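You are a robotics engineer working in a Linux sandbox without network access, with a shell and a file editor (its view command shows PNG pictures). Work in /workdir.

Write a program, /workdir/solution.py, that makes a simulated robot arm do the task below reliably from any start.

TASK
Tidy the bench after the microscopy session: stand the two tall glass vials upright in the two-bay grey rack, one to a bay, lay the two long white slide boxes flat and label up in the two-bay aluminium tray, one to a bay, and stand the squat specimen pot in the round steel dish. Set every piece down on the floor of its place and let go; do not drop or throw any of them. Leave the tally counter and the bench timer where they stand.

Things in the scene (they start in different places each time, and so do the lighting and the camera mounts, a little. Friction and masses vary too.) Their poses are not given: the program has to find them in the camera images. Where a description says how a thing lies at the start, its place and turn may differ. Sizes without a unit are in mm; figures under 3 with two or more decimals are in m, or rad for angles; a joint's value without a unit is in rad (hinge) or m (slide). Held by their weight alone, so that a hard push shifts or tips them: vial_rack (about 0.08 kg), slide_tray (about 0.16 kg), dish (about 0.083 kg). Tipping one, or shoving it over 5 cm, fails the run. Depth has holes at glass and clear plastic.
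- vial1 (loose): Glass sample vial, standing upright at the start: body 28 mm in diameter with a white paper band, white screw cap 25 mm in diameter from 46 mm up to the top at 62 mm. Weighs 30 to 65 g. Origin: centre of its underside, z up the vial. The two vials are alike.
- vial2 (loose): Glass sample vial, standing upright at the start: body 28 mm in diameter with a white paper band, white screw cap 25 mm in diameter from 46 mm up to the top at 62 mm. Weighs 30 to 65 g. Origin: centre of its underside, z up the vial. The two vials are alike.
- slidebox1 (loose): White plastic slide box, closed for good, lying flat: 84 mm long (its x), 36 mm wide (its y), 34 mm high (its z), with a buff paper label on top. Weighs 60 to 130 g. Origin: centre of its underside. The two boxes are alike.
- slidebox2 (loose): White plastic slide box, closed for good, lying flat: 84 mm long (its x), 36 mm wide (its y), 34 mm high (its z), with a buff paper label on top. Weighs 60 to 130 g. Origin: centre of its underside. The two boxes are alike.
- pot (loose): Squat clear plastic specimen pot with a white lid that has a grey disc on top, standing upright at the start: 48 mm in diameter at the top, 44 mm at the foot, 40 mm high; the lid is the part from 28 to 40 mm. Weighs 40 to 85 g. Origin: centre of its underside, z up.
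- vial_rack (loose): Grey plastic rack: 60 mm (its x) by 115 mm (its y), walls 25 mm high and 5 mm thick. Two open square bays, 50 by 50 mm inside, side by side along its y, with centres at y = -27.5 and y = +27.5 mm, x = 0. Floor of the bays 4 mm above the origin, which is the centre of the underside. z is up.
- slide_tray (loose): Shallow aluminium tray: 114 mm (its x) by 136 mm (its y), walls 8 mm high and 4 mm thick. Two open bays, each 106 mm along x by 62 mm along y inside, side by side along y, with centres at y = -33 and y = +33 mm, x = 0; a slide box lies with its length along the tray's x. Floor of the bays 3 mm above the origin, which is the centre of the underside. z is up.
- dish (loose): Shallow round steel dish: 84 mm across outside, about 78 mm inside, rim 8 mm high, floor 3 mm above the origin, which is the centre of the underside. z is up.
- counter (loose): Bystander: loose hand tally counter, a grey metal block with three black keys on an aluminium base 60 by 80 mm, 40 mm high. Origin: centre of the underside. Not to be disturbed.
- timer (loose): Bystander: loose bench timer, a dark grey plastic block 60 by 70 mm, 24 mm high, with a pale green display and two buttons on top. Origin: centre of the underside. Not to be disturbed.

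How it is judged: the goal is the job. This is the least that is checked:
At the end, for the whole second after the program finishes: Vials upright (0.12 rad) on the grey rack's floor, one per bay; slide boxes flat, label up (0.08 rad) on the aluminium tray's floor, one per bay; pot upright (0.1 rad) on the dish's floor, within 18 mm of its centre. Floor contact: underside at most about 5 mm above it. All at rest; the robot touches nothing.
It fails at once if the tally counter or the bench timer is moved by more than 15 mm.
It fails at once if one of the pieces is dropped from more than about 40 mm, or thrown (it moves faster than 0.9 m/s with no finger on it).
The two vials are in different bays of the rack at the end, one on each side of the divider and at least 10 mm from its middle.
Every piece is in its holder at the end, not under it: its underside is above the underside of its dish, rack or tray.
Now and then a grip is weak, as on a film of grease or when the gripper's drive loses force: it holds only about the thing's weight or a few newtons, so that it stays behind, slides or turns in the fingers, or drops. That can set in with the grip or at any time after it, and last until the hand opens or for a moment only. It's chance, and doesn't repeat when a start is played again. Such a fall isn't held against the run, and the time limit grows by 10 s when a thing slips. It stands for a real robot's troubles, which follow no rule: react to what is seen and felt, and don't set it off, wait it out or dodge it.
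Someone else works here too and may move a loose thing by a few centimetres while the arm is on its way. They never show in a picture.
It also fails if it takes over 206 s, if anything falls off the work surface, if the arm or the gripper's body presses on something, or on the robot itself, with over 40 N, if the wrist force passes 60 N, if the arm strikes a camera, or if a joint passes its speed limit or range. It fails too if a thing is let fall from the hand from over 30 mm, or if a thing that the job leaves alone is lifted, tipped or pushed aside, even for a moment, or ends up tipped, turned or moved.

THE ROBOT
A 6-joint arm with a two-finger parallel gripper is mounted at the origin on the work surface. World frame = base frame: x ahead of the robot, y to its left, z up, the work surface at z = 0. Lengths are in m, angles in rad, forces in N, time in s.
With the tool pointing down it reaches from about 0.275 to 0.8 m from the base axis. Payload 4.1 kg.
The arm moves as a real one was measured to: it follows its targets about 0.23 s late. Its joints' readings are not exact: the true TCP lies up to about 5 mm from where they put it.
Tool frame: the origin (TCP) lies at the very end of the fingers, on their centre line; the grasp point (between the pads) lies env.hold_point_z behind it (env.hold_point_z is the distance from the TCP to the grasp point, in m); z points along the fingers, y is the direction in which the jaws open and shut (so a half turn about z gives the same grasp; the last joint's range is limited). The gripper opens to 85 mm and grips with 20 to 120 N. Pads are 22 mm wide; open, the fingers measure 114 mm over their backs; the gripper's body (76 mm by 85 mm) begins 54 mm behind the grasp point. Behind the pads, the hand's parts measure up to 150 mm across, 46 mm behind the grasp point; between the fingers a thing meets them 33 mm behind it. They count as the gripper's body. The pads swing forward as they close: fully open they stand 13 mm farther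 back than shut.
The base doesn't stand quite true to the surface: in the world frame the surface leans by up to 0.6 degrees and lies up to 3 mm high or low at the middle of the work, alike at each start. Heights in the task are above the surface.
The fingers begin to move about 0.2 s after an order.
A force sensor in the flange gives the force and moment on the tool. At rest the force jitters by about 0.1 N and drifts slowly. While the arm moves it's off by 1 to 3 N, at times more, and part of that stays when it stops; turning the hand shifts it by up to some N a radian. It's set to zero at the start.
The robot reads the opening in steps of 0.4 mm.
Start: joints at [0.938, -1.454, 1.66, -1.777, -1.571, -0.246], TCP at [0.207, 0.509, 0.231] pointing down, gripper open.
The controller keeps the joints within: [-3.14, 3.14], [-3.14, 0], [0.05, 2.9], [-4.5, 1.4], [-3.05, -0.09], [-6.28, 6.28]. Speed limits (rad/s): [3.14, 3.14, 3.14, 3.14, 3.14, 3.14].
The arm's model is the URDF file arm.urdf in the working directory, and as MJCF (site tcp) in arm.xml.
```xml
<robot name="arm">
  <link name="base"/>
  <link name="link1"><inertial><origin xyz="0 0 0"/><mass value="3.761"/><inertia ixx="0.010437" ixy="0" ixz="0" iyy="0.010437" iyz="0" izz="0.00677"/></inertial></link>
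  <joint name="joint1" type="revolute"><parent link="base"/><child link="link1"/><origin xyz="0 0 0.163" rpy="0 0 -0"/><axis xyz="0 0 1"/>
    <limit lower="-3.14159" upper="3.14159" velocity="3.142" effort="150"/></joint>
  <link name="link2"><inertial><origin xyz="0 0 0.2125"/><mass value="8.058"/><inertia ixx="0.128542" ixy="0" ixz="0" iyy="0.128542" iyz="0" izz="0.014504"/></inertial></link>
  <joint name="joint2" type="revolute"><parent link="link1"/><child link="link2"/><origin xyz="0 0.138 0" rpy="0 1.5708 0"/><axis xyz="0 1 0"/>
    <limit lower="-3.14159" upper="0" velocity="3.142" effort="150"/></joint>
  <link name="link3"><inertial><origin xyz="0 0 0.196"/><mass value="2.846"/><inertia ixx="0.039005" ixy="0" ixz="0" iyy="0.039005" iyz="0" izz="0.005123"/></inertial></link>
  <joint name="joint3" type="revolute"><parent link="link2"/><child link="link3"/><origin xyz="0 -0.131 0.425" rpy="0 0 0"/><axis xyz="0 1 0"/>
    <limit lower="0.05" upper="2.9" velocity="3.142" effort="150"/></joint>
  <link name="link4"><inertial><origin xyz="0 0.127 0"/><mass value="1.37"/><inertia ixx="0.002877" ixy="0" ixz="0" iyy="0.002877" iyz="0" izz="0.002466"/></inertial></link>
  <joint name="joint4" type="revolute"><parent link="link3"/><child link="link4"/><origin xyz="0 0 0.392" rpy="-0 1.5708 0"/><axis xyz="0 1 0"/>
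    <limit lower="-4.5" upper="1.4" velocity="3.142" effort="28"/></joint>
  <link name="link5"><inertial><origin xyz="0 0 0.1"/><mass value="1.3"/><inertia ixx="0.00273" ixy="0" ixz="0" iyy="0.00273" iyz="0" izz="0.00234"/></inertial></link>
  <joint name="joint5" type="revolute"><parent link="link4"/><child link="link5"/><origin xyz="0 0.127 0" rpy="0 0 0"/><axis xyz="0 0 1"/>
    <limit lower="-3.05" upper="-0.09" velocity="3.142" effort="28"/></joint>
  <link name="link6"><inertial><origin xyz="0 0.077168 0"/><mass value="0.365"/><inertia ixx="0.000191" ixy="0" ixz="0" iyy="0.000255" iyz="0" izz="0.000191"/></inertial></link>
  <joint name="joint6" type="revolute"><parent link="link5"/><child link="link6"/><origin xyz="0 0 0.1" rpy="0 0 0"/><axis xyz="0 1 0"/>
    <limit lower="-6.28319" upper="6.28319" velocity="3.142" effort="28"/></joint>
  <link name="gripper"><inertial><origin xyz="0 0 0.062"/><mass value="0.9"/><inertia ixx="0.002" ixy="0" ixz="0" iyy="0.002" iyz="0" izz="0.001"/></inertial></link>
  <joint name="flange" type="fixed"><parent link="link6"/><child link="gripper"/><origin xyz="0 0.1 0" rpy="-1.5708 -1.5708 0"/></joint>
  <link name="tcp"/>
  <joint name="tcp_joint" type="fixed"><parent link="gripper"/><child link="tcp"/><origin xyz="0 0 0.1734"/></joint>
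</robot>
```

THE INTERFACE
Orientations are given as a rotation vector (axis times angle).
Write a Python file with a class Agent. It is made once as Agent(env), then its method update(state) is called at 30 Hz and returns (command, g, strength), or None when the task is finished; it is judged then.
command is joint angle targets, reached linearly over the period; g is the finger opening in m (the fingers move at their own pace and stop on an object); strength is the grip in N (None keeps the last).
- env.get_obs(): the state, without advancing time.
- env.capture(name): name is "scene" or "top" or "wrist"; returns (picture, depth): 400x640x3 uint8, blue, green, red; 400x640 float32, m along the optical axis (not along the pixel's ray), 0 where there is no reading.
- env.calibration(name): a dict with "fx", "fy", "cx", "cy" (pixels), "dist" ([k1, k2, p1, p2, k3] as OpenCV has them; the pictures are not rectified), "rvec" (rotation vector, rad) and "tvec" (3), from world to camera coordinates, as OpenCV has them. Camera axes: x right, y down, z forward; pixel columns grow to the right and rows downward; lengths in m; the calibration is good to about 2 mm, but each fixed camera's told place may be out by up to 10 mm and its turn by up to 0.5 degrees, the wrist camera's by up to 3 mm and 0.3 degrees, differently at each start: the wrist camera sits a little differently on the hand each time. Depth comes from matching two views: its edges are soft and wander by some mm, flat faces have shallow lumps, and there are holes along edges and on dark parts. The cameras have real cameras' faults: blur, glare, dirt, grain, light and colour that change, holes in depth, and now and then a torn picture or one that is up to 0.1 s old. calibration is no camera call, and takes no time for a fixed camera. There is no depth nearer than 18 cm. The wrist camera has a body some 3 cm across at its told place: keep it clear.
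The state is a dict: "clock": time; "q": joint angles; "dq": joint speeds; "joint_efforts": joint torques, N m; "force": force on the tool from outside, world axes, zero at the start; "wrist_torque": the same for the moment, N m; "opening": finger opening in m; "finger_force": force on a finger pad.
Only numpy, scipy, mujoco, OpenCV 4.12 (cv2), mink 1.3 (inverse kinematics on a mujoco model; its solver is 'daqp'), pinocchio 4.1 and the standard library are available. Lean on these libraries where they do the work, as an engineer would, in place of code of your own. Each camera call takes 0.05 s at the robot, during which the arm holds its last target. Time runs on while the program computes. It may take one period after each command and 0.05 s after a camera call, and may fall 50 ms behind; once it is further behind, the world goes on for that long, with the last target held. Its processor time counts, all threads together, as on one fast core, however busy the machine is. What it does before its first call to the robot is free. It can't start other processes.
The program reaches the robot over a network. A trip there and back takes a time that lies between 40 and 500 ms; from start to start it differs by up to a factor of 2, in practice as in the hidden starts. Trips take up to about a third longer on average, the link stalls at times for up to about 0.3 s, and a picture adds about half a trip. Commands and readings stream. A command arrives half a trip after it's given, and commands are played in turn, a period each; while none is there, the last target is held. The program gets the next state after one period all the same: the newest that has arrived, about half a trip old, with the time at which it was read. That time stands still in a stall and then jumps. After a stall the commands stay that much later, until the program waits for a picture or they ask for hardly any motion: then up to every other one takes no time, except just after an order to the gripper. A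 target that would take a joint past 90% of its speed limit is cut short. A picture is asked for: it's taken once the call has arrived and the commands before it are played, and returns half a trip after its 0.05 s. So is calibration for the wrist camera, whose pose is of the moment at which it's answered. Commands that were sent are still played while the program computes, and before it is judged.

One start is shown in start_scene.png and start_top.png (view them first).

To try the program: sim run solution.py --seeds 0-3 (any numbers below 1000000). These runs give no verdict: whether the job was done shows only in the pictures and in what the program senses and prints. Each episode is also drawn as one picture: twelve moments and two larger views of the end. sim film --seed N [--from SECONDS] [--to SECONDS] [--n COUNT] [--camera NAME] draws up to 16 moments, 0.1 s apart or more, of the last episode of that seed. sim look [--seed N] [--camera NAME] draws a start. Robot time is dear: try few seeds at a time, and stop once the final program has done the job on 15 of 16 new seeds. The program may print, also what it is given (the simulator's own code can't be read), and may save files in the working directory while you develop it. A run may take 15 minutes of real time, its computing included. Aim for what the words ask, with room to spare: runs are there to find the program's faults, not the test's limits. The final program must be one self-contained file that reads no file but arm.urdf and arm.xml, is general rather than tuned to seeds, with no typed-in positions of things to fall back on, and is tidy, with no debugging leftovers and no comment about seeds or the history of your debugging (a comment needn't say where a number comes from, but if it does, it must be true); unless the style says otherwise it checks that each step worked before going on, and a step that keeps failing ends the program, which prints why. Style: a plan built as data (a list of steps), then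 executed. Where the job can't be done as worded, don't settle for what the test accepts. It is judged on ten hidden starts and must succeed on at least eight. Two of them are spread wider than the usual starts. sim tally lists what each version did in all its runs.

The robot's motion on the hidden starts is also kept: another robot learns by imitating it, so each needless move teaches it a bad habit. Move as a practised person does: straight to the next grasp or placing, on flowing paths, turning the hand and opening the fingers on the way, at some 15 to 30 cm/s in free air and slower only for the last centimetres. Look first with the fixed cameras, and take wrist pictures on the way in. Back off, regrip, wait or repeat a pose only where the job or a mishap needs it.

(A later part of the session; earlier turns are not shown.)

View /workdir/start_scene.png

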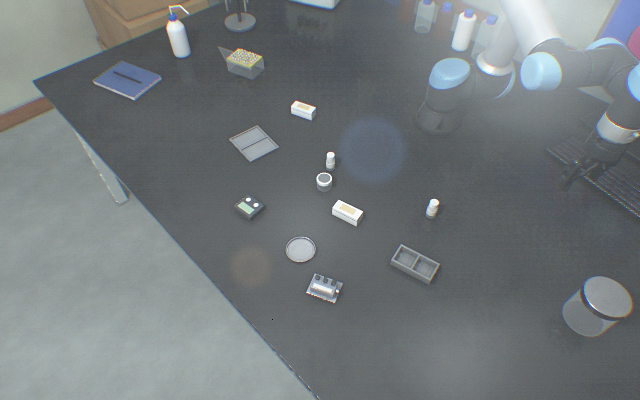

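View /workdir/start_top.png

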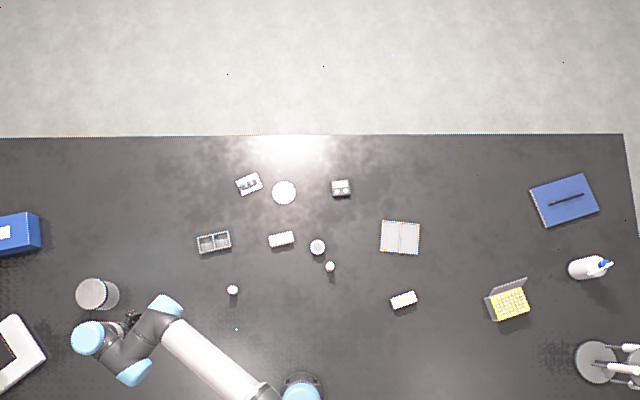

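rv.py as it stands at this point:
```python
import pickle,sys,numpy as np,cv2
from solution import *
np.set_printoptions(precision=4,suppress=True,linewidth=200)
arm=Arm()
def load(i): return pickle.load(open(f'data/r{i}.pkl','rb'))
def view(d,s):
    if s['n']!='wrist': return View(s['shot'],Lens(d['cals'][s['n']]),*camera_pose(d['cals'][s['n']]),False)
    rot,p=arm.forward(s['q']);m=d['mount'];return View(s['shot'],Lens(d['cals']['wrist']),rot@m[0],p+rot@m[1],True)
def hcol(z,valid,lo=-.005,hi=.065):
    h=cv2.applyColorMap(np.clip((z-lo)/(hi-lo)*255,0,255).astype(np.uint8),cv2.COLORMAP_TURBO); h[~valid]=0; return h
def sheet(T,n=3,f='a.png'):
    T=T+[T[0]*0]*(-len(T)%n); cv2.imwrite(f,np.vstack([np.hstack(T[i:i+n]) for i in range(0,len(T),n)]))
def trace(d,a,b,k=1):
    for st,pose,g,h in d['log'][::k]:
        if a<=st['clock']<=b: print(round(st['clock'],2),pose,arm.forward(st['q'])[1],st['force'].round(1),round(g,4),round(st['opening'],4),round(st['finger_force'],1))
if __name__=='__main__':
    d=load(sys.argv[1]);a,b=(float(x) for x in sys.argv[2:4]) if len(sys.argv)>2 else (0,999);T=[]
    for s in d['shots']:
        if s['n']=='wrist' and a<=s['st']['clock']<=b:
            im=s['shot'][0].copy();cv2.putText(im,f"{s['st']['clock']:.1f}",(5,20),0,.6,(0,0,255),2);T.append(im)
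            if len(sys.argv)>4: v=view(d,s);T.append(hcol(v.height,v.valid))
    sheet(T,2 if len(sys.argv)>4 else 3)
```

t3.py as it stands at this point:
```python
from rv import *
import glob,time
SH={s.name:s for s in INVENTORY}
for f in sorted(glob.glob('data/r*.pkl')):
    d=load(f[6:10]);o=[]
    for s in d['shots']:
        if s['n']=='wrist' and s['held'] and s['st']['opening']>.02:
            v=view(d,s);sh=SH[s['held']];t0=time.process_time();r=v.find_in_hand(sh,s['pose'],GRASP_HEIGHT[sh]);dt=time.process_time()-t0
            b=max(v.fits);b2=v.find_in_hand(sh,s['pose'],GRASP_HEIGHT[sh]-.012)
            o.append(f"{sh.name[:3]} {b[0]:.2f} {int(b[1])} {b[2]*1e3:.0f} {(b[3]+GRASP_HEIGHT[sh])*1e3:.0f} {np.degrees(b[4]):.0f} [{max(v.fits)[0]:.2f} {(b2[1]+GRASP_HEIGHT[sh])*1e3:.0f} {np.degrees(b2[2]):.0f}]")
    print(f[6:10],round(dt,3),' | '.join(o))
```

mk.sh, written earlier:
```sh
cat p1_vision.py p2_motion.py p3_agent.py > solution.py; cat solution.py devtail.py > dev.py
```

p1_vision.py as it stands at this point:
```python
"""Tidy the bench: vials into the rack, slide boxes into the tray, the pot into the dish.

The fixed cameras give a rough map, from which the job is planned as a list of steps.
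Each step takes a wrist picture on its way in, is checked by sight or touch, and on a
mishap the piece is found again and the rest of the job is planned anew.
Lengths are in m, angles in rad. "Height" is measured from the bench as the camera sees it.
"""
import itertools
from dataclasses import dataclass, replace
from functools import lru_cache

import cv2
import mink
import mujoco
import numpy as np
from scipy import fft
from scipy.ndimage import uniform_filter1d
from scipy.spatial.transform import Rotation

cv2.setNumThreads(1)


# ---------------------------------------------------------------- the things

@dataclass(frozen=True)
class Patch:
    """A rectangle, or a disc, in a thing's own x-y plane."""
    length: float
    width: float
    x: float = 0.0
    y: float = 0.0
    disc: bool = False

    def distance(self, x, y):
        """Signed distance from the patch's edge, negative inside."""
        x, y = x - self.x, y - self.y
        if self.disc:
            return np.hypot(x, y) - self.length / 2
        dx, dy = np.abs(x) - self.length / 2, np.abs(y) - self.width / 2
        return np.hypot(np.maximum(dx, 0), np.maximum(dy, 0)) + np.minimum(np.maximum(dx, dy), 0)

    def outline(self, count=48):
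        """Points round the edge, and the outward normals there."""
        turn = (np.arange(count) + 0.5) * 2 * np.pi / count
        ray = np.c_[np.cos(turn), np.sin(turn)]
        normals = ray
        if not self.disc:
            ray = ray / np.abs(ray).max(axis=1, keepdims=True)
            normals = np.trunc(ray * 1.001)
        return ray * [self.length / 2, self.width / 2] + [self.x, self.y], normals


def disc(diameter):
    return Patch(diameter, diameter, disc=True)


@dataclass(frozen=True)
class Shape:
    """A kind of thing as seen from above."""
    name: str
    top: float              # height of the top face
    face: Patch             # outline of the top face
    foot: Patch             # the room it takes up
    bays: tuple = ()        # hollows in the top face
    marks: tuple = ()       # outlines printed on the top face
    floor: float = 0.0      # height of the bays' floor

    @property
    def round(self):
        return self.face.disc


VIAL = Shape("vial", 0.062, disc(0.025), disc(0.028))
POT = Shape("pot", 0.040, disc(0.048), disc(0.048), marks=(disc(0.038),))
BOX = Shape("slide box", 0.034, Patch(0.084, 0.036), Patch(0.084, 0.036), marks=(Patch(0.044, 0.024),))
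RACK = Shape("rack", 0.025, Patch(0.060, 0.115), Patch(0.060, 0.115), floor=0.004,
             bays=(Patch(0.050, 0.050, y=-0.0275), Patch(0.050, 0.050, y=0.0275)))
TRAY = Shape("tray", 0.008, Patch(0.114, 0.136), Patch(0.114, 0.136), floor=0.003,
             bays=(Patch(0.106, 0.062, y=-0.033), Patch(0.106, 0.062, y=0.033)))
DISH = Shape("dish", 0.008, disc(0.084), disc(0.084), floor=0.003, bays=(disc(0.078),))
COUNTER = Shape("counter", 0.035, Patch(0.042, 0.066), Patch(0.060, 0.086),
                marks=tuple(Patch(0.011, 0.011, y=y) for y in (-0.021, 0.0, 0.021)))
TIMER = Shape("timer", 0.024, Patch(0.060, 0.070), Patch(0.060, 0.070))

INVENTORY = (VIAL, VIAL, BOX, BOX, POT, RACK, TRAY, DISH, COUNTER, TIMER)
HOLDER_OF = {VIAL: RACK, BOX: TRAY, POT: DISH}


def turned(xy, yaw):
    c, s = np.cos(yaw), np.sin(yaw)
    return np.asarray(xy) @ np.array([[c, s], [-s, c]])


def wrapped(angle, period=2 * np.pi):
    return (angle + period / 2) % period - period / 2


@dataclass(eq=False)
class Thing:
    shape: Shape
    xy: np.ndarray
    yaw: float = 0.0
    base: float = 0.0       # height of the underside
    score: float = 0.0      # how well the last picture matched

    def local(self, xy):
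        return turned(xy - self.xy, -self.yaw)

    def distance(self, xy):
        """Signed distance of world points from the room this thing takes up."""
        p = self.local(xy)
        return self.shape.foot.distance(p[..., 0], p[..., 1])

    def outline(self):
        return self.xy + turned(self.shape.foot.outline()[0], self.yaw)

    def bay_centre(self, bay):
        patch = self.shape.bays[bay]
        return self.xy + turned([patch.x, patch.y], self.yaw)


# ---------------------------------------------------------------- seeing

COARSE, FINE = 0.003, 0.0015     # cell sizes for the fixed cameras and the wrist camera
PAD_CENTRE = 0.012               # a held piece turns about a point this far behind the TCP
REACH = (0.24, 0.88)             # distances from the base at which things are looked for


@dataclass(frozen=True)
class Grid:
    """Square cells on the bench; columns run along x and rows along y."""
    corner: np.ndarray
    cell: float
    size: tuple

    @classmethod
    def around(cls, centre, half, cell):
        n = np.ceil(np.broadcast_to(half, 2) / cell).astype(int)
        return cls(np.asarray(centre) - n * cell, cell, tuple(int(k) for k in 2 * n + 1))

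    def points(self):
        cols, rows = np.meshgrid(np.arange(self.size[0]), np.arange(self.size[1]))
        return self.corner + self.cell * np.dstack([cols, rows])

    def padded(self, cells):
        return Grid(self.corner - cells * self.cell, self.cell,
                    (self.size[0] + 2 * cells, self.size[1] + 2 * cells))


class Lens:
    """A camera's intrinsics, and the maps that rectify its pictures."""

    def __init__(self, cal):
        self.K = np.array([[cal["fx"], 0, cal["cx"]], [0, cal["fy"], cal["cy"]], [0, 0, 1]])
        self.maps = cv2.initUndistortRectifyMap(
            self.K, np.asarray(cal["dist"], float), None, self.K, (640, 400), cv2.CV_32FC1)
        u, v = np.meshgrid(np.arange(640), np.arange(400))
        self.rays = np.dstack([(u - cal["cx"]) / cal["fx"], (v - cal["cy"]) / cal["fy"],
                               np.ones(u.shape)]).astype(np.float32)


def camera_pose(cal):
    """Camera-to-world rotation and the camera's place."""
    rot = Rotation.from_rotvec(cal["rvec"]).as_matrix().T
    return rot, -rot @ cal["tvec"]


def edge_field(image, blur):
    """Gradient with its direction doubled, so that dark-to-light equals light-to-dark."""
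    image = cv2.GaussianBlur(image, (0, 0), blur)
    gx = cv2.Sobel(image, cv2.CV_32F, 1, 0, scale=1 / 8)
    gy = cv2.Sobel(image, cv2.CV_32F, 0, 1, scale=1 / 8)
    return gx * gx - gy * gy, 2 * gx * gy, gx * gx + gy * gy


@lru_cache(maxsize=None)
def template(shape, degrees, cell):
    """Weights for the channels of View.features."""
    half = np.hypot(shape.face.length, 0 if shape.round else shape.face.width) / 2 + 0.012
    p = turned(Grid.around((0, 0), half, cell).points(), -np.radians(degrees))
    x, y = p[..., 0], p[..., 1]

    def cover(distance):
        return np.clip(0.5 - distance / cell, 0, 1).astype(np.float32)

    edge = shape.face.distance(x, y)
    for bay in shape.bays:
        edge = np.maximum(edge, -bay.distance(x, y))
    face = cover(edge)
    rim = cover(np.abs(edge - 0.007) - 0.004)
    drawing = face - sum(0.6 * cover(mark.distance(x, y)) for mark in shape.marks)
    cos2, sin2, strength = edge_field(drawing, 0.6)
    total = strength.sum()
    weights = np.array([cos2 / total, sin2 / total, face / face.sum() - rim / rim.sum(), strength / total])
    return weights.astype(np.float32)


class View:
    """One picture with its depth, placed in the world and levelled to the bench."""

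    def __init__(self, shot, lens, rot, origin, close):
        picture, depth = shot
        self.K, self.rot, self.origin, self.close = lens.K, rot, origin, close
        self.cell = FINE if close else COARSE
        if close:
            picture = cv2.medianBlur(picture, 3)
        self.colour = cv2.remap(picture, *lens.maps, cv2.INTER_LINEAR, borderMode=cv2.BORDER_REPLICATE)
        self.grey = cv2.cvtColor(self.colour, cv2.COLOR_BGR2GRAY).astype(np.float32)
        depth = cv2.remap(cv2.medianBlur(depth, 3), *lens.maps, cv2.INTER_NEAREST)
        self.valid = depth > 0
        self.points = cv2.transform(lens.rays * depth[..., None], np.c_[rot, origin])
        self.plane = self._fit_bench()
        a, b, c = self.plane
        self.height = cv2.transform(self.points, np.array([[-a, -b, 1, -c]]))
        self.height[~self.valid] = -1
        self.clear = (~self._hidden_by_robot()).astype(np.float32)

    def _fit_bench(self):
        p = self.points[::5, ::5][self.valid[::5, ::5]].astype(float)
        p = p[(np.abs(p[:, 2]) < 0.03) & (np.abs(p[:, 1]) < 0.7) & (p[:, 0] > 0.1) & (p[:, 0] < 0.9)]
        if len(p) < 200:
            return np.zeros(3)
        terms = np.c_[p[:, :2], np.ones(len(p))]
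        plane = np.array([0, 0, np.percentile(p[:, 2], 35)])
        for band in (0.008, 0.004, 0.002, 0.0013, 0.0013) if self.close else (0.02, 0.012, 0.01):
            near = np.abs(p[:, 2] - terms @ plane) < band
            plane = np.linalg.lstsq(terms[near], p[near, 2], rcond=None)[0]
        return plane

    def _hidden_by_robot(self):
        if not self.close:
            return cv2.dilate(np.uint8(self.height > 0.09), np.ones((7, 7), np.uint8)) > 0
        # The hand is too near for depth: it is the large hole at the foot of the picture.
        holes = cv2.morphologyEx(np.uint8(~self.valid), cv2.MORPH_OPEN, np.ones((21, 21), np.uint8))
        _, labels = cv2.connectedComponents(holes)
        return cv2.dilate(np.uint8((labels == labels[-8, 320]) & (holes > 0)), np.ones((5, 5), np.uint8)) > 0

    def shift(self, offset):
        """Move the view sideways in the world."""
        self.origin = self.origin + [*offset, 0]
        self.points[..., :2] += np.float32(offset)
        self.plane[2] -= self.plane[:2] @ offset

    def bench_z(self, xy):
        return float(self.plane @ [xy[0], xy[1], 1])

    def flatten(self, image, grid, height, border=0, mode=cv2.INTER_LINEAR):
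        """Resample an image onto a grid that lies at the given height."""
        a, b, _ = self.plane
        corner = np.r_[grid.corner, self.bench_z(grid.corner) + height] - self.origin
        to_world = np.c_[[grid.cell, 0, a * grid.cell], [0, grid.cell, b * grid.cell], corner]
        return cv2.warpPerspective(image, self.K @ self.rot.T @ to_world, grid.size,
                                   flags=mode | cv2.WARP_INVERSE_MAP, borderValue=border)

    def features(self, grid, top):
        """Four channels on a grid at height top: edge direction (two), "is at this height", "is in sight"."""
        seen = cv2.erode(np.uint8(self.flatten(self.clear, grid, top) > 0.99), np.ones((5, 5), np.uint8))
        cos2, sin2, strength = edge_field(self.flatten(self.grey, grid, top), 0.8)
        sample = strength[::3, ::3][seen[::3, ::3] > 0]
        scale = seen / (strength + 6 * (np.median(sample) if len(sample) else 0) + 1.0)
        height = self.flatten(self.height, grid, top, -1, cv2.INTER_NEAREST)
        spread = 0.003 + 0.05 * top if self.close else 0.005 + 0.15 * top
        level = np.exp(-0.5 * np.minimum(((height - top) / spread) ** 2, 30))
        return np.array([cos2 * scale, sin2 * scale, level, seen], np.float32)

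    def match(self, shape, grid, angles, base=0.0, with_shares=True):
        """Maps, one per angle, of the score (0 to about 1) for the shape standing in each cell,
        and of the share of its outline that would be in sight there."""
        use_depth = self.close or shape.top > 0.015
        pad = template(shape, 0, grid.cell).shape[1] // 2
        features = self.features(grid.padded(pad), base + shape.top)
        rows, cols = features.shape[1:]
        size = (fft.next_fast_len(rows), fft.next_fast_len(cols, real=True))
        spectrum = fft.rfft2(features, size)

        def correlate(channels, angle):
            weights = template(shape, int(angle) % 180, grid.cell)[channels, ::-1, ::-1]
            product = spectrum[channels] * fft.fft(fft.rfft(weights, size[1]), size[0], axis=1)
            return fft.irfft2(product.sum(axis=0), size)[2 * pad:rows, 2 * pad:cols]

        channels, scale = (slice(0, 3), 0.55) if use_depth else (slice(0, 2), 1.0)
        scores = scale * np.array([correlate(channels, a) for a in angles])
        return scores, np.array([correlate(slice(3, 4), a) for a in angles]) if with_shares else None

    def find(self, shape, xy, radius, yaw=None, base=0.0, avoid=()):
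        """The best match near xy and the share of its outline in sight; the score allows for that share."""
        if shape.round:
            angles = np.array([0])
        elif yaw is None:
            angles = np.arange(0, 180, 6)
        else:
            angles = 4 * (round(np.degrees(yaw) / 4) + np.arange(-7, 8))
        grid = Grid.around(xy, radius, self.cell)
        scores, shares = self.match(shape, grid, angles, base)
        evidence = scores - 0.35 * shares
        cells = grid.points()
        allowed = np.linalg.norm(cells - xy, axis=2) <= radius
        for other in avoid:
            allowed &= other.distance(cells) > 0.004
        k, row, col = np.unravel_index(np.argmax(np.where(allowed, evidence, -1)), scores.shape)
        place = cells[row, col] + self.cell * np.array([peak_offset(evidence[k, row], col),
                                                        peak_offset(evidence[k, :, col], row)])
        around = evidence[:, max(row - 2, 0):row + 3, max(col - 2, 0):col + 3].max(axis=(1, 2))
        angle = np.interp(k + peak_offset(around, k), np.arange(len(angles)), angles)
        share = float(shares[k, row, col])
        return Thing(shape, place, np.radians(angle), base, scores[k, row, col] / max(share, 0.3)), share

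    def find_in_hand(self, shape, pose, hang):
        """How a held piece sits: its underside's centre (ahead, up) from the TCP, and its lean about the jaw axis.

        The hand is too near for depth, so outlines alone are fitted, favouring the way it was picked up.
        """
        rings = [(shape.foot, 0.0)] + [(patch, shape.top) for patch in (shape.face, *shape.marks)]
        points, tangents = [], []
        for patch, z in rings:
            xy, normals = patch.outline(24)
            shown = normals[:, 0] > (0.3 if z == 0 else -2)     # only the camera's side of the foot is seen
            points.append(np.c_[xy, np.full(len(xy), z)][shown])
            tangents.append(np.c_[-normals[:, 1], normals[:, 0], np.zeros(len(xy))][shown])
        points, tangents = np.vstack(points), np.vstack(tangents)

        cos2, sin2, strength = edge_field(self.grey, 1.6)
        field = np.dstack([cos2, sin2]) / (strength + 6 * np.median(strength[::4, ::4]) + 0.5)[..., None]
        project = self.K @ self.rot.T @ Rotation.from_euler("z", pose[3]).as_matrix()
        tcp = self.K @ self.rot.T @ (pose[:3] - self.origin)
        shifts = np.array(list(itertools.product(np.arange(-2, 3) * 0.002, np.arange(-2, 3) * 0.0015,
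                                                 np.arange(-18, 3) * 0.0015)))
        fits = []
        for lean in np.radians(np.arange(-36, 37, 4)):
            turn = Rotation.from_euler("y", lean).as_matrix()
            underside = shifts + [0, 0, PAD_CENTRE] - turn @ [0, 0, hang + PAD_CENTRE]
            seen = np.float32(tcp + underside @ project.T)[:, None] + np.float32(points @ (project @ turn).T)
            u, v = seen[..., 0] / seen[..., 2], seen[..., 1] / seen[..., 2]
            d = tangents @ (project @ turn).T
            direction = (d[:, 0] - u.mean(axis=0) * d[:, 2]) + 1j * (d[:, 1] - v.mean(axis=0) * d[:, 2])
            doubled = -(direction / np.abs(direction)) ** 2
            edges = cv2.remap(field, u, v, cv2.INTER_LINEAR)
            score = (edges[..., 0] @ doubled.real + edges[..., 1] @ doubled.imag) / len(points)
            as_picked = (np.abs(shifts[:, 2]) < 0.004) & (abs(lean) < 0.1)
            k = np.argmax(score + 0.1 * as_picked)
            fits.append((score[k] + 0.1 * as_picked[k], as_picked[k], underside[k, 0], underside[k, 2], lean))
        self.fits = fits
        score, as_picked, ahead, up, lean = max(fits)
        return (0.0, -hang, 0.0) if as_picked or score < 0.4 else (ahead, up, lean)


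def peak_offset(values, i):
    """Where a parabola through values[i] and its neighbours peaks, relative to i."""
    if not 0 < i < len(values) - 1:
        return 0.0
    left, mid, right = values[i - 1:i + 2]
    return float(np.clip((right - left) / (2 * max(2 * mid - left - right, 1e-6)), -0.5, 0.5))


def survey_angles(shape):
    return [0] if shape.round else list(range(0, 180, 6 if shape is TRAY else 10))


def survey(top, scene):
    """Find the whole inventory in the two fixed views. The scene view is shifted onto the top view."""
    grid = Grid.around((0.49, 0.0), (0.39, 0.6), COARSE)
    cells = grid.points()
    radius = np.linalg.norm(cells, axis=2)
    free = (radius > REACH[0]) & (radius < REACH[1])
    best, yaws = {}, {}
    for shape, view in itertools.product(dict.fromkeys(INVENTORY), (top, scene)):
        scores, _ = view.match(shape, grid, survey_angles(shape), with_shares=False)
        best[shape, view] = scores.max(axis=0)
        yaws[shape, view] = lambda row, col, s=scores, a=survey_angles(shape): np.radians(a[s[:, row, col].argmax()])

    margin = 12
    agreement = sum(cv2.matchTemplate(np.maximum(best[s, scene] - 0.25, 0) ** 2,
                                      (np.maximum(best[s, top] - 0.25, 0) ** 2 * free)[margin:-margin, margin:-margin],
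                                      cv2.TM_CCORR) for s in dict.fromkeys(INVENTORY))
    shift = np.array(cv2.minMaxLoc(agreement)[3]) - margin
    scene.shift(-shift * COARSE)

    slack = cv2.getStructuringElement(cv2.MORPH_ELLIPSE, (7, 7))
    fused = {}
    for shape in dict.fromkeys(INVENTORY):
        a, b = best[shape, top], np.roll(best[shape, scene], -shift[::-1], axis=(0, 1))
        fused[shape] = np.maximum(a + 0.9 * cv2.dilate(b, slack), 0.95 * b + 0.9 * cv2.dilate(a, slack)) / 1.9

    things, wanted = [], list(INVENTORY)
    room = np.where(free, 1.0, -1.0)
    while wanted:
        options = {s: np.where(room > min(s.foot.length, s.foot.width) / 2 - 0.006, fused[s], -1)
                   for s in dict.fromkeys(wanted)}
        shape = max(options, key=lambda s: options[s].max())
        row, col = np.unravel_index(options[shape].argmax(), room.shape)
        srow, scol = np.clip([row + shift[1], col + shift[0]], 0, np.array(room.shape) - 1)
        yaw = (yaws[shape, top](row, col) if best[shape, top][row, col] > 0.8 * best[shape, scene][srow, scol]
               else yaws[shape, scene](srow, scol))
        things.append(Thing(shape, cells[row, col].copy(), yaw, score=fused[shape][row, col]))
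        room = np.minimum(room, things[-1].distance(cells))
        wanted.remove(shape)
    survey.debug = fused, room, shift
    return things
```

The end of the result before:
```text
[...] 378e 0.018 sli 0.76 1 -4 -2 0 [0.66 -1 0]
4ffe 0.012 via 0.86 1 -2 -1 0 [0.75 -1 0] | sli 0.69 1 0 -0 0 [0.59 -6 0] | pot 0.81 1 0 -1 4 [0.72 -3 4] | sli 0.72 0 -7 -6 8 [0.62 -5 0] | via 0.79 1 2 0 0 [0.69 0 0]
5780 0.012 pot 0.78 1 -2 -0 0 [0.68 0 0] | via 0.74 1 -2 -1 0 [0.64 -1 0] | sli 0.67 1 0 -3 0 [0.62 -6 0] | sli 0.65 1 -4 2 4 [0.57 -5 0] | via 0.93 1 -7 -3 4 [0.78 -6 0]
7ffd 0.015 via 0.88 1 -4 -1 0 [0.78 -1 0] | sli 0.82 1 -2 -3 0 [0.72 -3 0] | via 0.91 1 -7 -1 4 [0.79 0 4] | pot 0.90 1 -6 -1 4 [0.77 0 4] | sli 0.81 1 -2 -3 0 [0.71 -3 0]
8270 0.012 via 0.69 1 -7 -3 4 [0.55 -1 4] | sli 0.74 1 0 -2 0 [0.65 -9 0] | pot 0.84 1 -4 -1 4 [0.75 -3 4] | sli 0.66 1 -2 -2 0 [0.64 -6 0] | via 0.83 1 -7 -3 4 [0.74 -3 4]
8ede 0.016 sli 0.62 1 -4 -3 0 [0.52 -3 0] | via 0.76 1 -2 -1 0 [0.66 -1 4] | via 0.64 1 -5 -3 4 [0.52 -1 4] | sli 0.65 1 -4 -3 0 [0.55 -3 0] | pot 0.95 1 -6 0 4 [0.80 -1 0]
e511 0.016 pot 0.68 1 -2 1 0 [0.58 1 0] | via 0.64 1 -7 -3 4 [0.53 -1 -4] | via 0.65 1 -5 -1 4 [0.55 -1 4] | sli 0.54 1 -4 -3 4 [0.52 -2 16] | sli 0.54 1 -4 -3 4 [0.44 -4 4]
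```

```bash
cd /workdir; cat > t4.py <<'E'
from rv import *
import glob
acc={BOX:[],POT:[]};T=[]
for f in sorted(glob.glob('data/r*.pkl')):
    d=load(f[6:10])
    for s in d['shots']:
        if s['n']=='wrist' and s['held']=='slide box' and len(T)<12: T.append(cv2.resize(s['shot'][0][140:,270:470],None,fx=1.6,fy=1.6))
        if s['n']=='wrist' and not s['held']:
            v=view(d,s)
            for sh in acc:
                t,share=v.find(sh,s['pose'][:2],.03,s['pose'][3])
                if t.score>.8 and share>.95:
                    g=Grid.around(t.xy,.05,.0005);im=v.flatten(v.colour,g,sh.top)[...,0].astype(np.float32)
                    im=cv2.warpAffine(im,cv2.getRotationMatrix2D((100,100),np.degrees(t.yaw),1),(201,201));acc[sh].append(im)
for sh,a in acc.items():
    m=np.mean(a,0);print(sh.name,len(a))
    for p in (m[95:106].mean(0),m[:,95:106].mean(1)):
        g=abs(np.gradient(p));print([((i-100)*.5,round(float(g[i]),1)) for i in range(1,200) if g[i]>g[i-1] and g[i]>=g[i+1] and g[i]>3])
sheet(T,6)
E
python t4.py
```

View /workdir/a.png

```text
slide box 17
[(-41.5, 29.5), (-23.5, 9.4), (22.5, 10.5), (41.0, 21.1), (45.5, 11.7)]
[(-17.5, 36.9), (-11.0, 10.5), (11.0, 9.9), (17.5, 30.4)]
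pot 12
[(-23.5, 35.4), (-18.5, 18.4), (19.0, 16.5), (24.0, 34.7)]
[(-24.0, 34.1), (-19.5, 16.4), (18.5, 16.5), (23.5, 22.1)]
```

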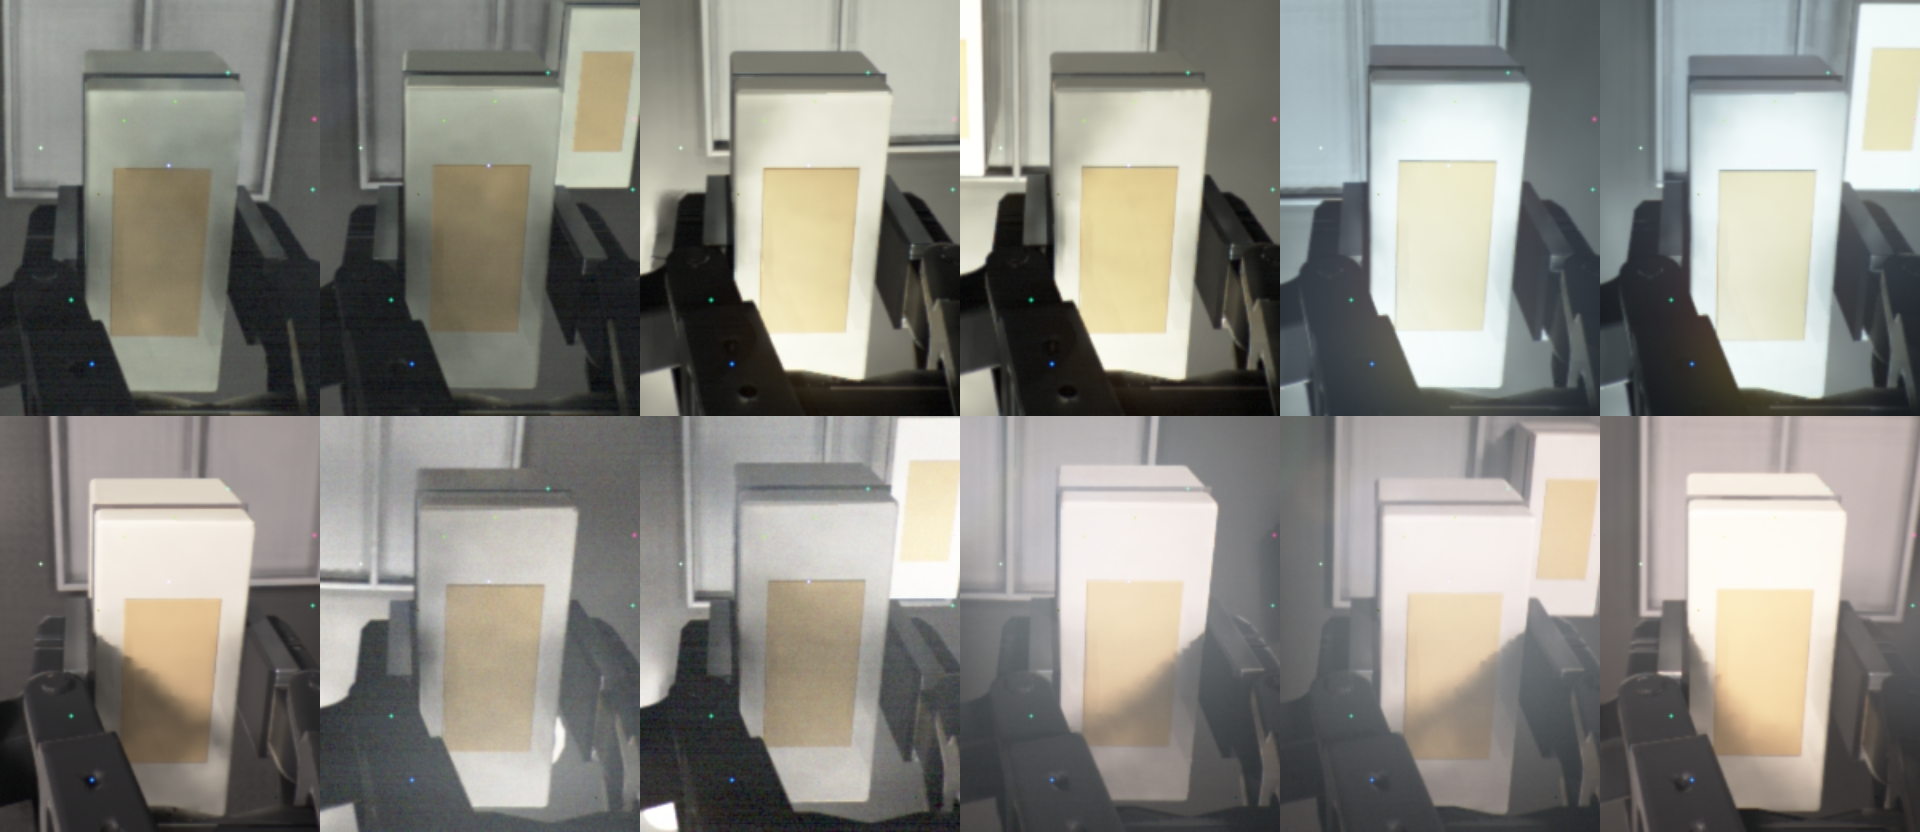

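```bash
cd /workdir; sed -i 's/0.034, Patch(0.084, 0.036), Patch(0.084, 0.036), marks=(Patch(0.044, 0.024),))/0.034, Patch(0.083, 0.035), Patch(0.084, 0.036), marks=(Patch(0.046, 0.022),))/; s/edge_field(self.grey, 1.6)/edge_field(np.float32(self.colour[..., 0]), 1.6)/' p1_vision.py; sh mk.sh; python t3.py
cat > t5.py <<'E'
from rv import *
import glob
SH={s.name:s for s in INVENTORY}
# final check scores, and cross-class scores in the wrist view
for f in sorted(glob.glob('data/r*.pkl')):
    d=load(f[6:10]);S=d['shots']
    if S[-1]['n']!='scene': continue
    vs=[view(d,s) for s in S[-3:]];th=[Thing(SH[n],xy,yaw,b) for n,xy,yaw,b in S[-1]['things']];o=[]
    for t in th:
        if t.shape in HOLDER_OF:
            r=[v.find(t.shape,t.xy,.03,t.yaw,t.base) for v in vs]
            o.append(t.shape.name[:3]+' '+' '.join(f'{a.score:.2f}/{b:.1f}' if b>.1 else '-' for a,b in r))
    c=[t for t in th if t.shape is COUNTER][0]
    x=[view(d,s).find(BOX,c.xy,.03)[0].score for s in S[:-2]]
    print(f[6:10],' | '.join(o),'  box-on-counter',np.round(x[:2],2),round(max(x[2:]),2))
E
python t5.py
```

```text
1ed1 0.016 sli 0.96 1 0 1 0 [0.86 1 0] | via 0.82 1 -3 -1 4 [0.74 -6 4] | sli 0.93 1 0 -0 0 [0.83 0 0] | via 0.77 1 -7 0 4 [0.67 0 4] | pot 0.83 1 -4 -0 0 [0.73 0 0]
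235f 0.015 pot 0.93 1 -6 -3 4 [0.84 -3 4] | via 0.87 1 0 -1 0 [0.80 -5 0] | via 0.96 1 0 -3 0 [0.85 -3 0] | sli 0.94 1 0 1 0 [0.84 1 0] | sli 0.94 1 0 1 0 [0.84 1 0]
3336 0.016 sli 1.00 1 2 1 0 [0.90 1 0] | sli 0.95 1 0 1 0 [0.85 1 0] | via 0.93 1 0 -1 0 [0.83 -1 0] | via 0.67 1 -7 -3 4 [0.57 -5 0] | pot 0.98 1 -4 -1 4 [0.87 0 4]
378e 0.015 sli 0.87 1 -4 -2 0 [0.77 -1 0]
4ffe 0.011 via 0.85 1 -2 -1 0 [0.75 -1 0] | sli 0.92 1 0 -0 0 [0.82 0 0] | pot 0.74 1 0 -1 4 [0.67 -3 4] | sli 0.90 1 0 -0 0 [0.80 0 0] | via 0.75 1 2 0 0 [0.65 0 0]
5780 0.012 pot 0.78 1 -2 -0 0 [0.68 0 0] | via 0.74 1 -2 -1 0 [0.63 -1 0] | sli 0.87 1 0 -2 0 [0.77 -1 0] | sli 0.81 1 -2 1 0 [0.71 1 0] | via 0.91 1 -7 -3 4 [0.78 -6 0]
7ffd 0.016 via 0.88 1 -7 0 4 [0.77 -1 0] | sli 0.89 1 -2 -2 0 [0.79 -1 0] | via 0.93 1 -7 -1 4 [0.81 0 4] | pot 0.91 1 -6 -1 4 [0.78 0 4] | sli 0.88 1 -4 -1 4 [0.76 -3 4]
8270 0.011 via 0.67 1 -7 -3 4 [0.55 12 0] | sli 0.87 1 0 -2 0 [0.77 -1 0] | pot 0.83 1 -4 -1 4 [0.74 -3 4] | sli 0.81 1 -2 -0 0 [0.71 0 0] | via 0.83 1 -7 -3 4 [0.73 -3 4]
8ede 0.015 sli 0.84 1 -2 -0 0 [0.74 0 0] | via 0.76 1 -2 -1 0 [0.66 -1 0] | via 0.61 1 2 1 0 [0.51 1 0] | sli 0.84 1 -4 -0 0 [0.74 0 0] | pot 0.94 1 -6 0 4 [0.80 -1 0]
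e511 0.014 pot 0.70 1 -2 1 0 [0.60 1 0] | via 0.67 1 -7 -3 4 [0.54 -1 4] | via 0.68 1 -5 -1 4 [0.58 -1 4] | sli 0.72 1 2 2 4 [0.64 2 16] | sli 0.74 1 -2 -0 0 [0.65 0 4]
1ed1 pot 1.05/1.0 - 0.85/1.0 | sli - 0.88/1.0 0.80/1.0 | sli - 0.83/1.0 0.77/1.0 | via - 0.68/1.0 0.84/1.0 | via - - 0.73/0.9   box-on-counter [0.63 0.67] 0.63
235f sli 1.09/0.8 0.89/0.2 0.71/1.0 | sli 1.07/0.9 - 0.81/1.0 | via - 0.57/1.0 0.67/1.0 | pot - 0.90/1.0 0.95/1.0 | via - 0.54/1.0 0.57/1.0   box-on-counter [0.67 0.62] 0.71
3336 sli - 0.75/1.0 0.92/1.0 | sli - 0.87/1.0 0.91/1.0 | pot 1.04/1.0 - 0.85/1.0 | via - 0.74/1.0 0.67/1.0 | via - 0.75/1.0 0.79/1.0   box-on-counter [0.54 0.51] 0.06
4ffe pot - 0.79/1.0 0.71/1.0 | sli - 0.71/1.0 - | sli - 0.74/1.0 0.78/0.4 | via 0.97/1.0 - 0.88/0.7 | via - - 0.68/1.0   box-on-counter [0.63 0.58] 0.0
5780 sli - 0.61/1.0 0.81/1.0 | sli - 0.56/1.0 0.76/1.0 | pot - 0.41/1.0 0.82/1.0 | via 0.93/1.0 - 0.71/1.0 | via - - 0.81/1.0   box-on-counter [0.51 0.7 ] 0.78
7ffd sli 1.06/0.9 - 0.68/1.0 | via - 0.70/1.0 0.52/1.0 | sli 1.11/0.8 - 0.76/0.9 | via 0.91/1.0 0.81/1.0 0.51/1.0 | pot - 0.85/1.0 0.80/1.0   box-on-counter [0.62 0.62] 0.7
8270 sli - 0.91/0.7 0.67/1.0 | pot - 0.86/1.0 0.77/1.0 | sli - 0.80/1.0 0.73/1.0 | via 0.95/1.0 - 0.66/1.0 | via 0.97/0.9 - 1.05/0.5   box-on-counter [0.66 0.65] 0.0
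8ede sli - 0.78/1.0 0.74/1.0 | sli - 0.87/1.0 0.80/1.0 | pot 1.05/1.0 - 0.86/0.8 | via - 0.61/1.0 0.73/1.0 | via - 0.63/1.0 0.72/1.0   box-on-counter [0.56 0.56] 0.73
e511 pot - 0.93/1.0 0.79/1.0 | sli 0.85/0.9 - 0.65/1.0 | sli 0.81/1.0 0.91/0.4 0.62/1.0 | via - 0.57/1.0 0.75/1.0 | via - 0.79/1.0 0.81/1.0   box-on-counter [0.55 0.6 ] 0.76
```

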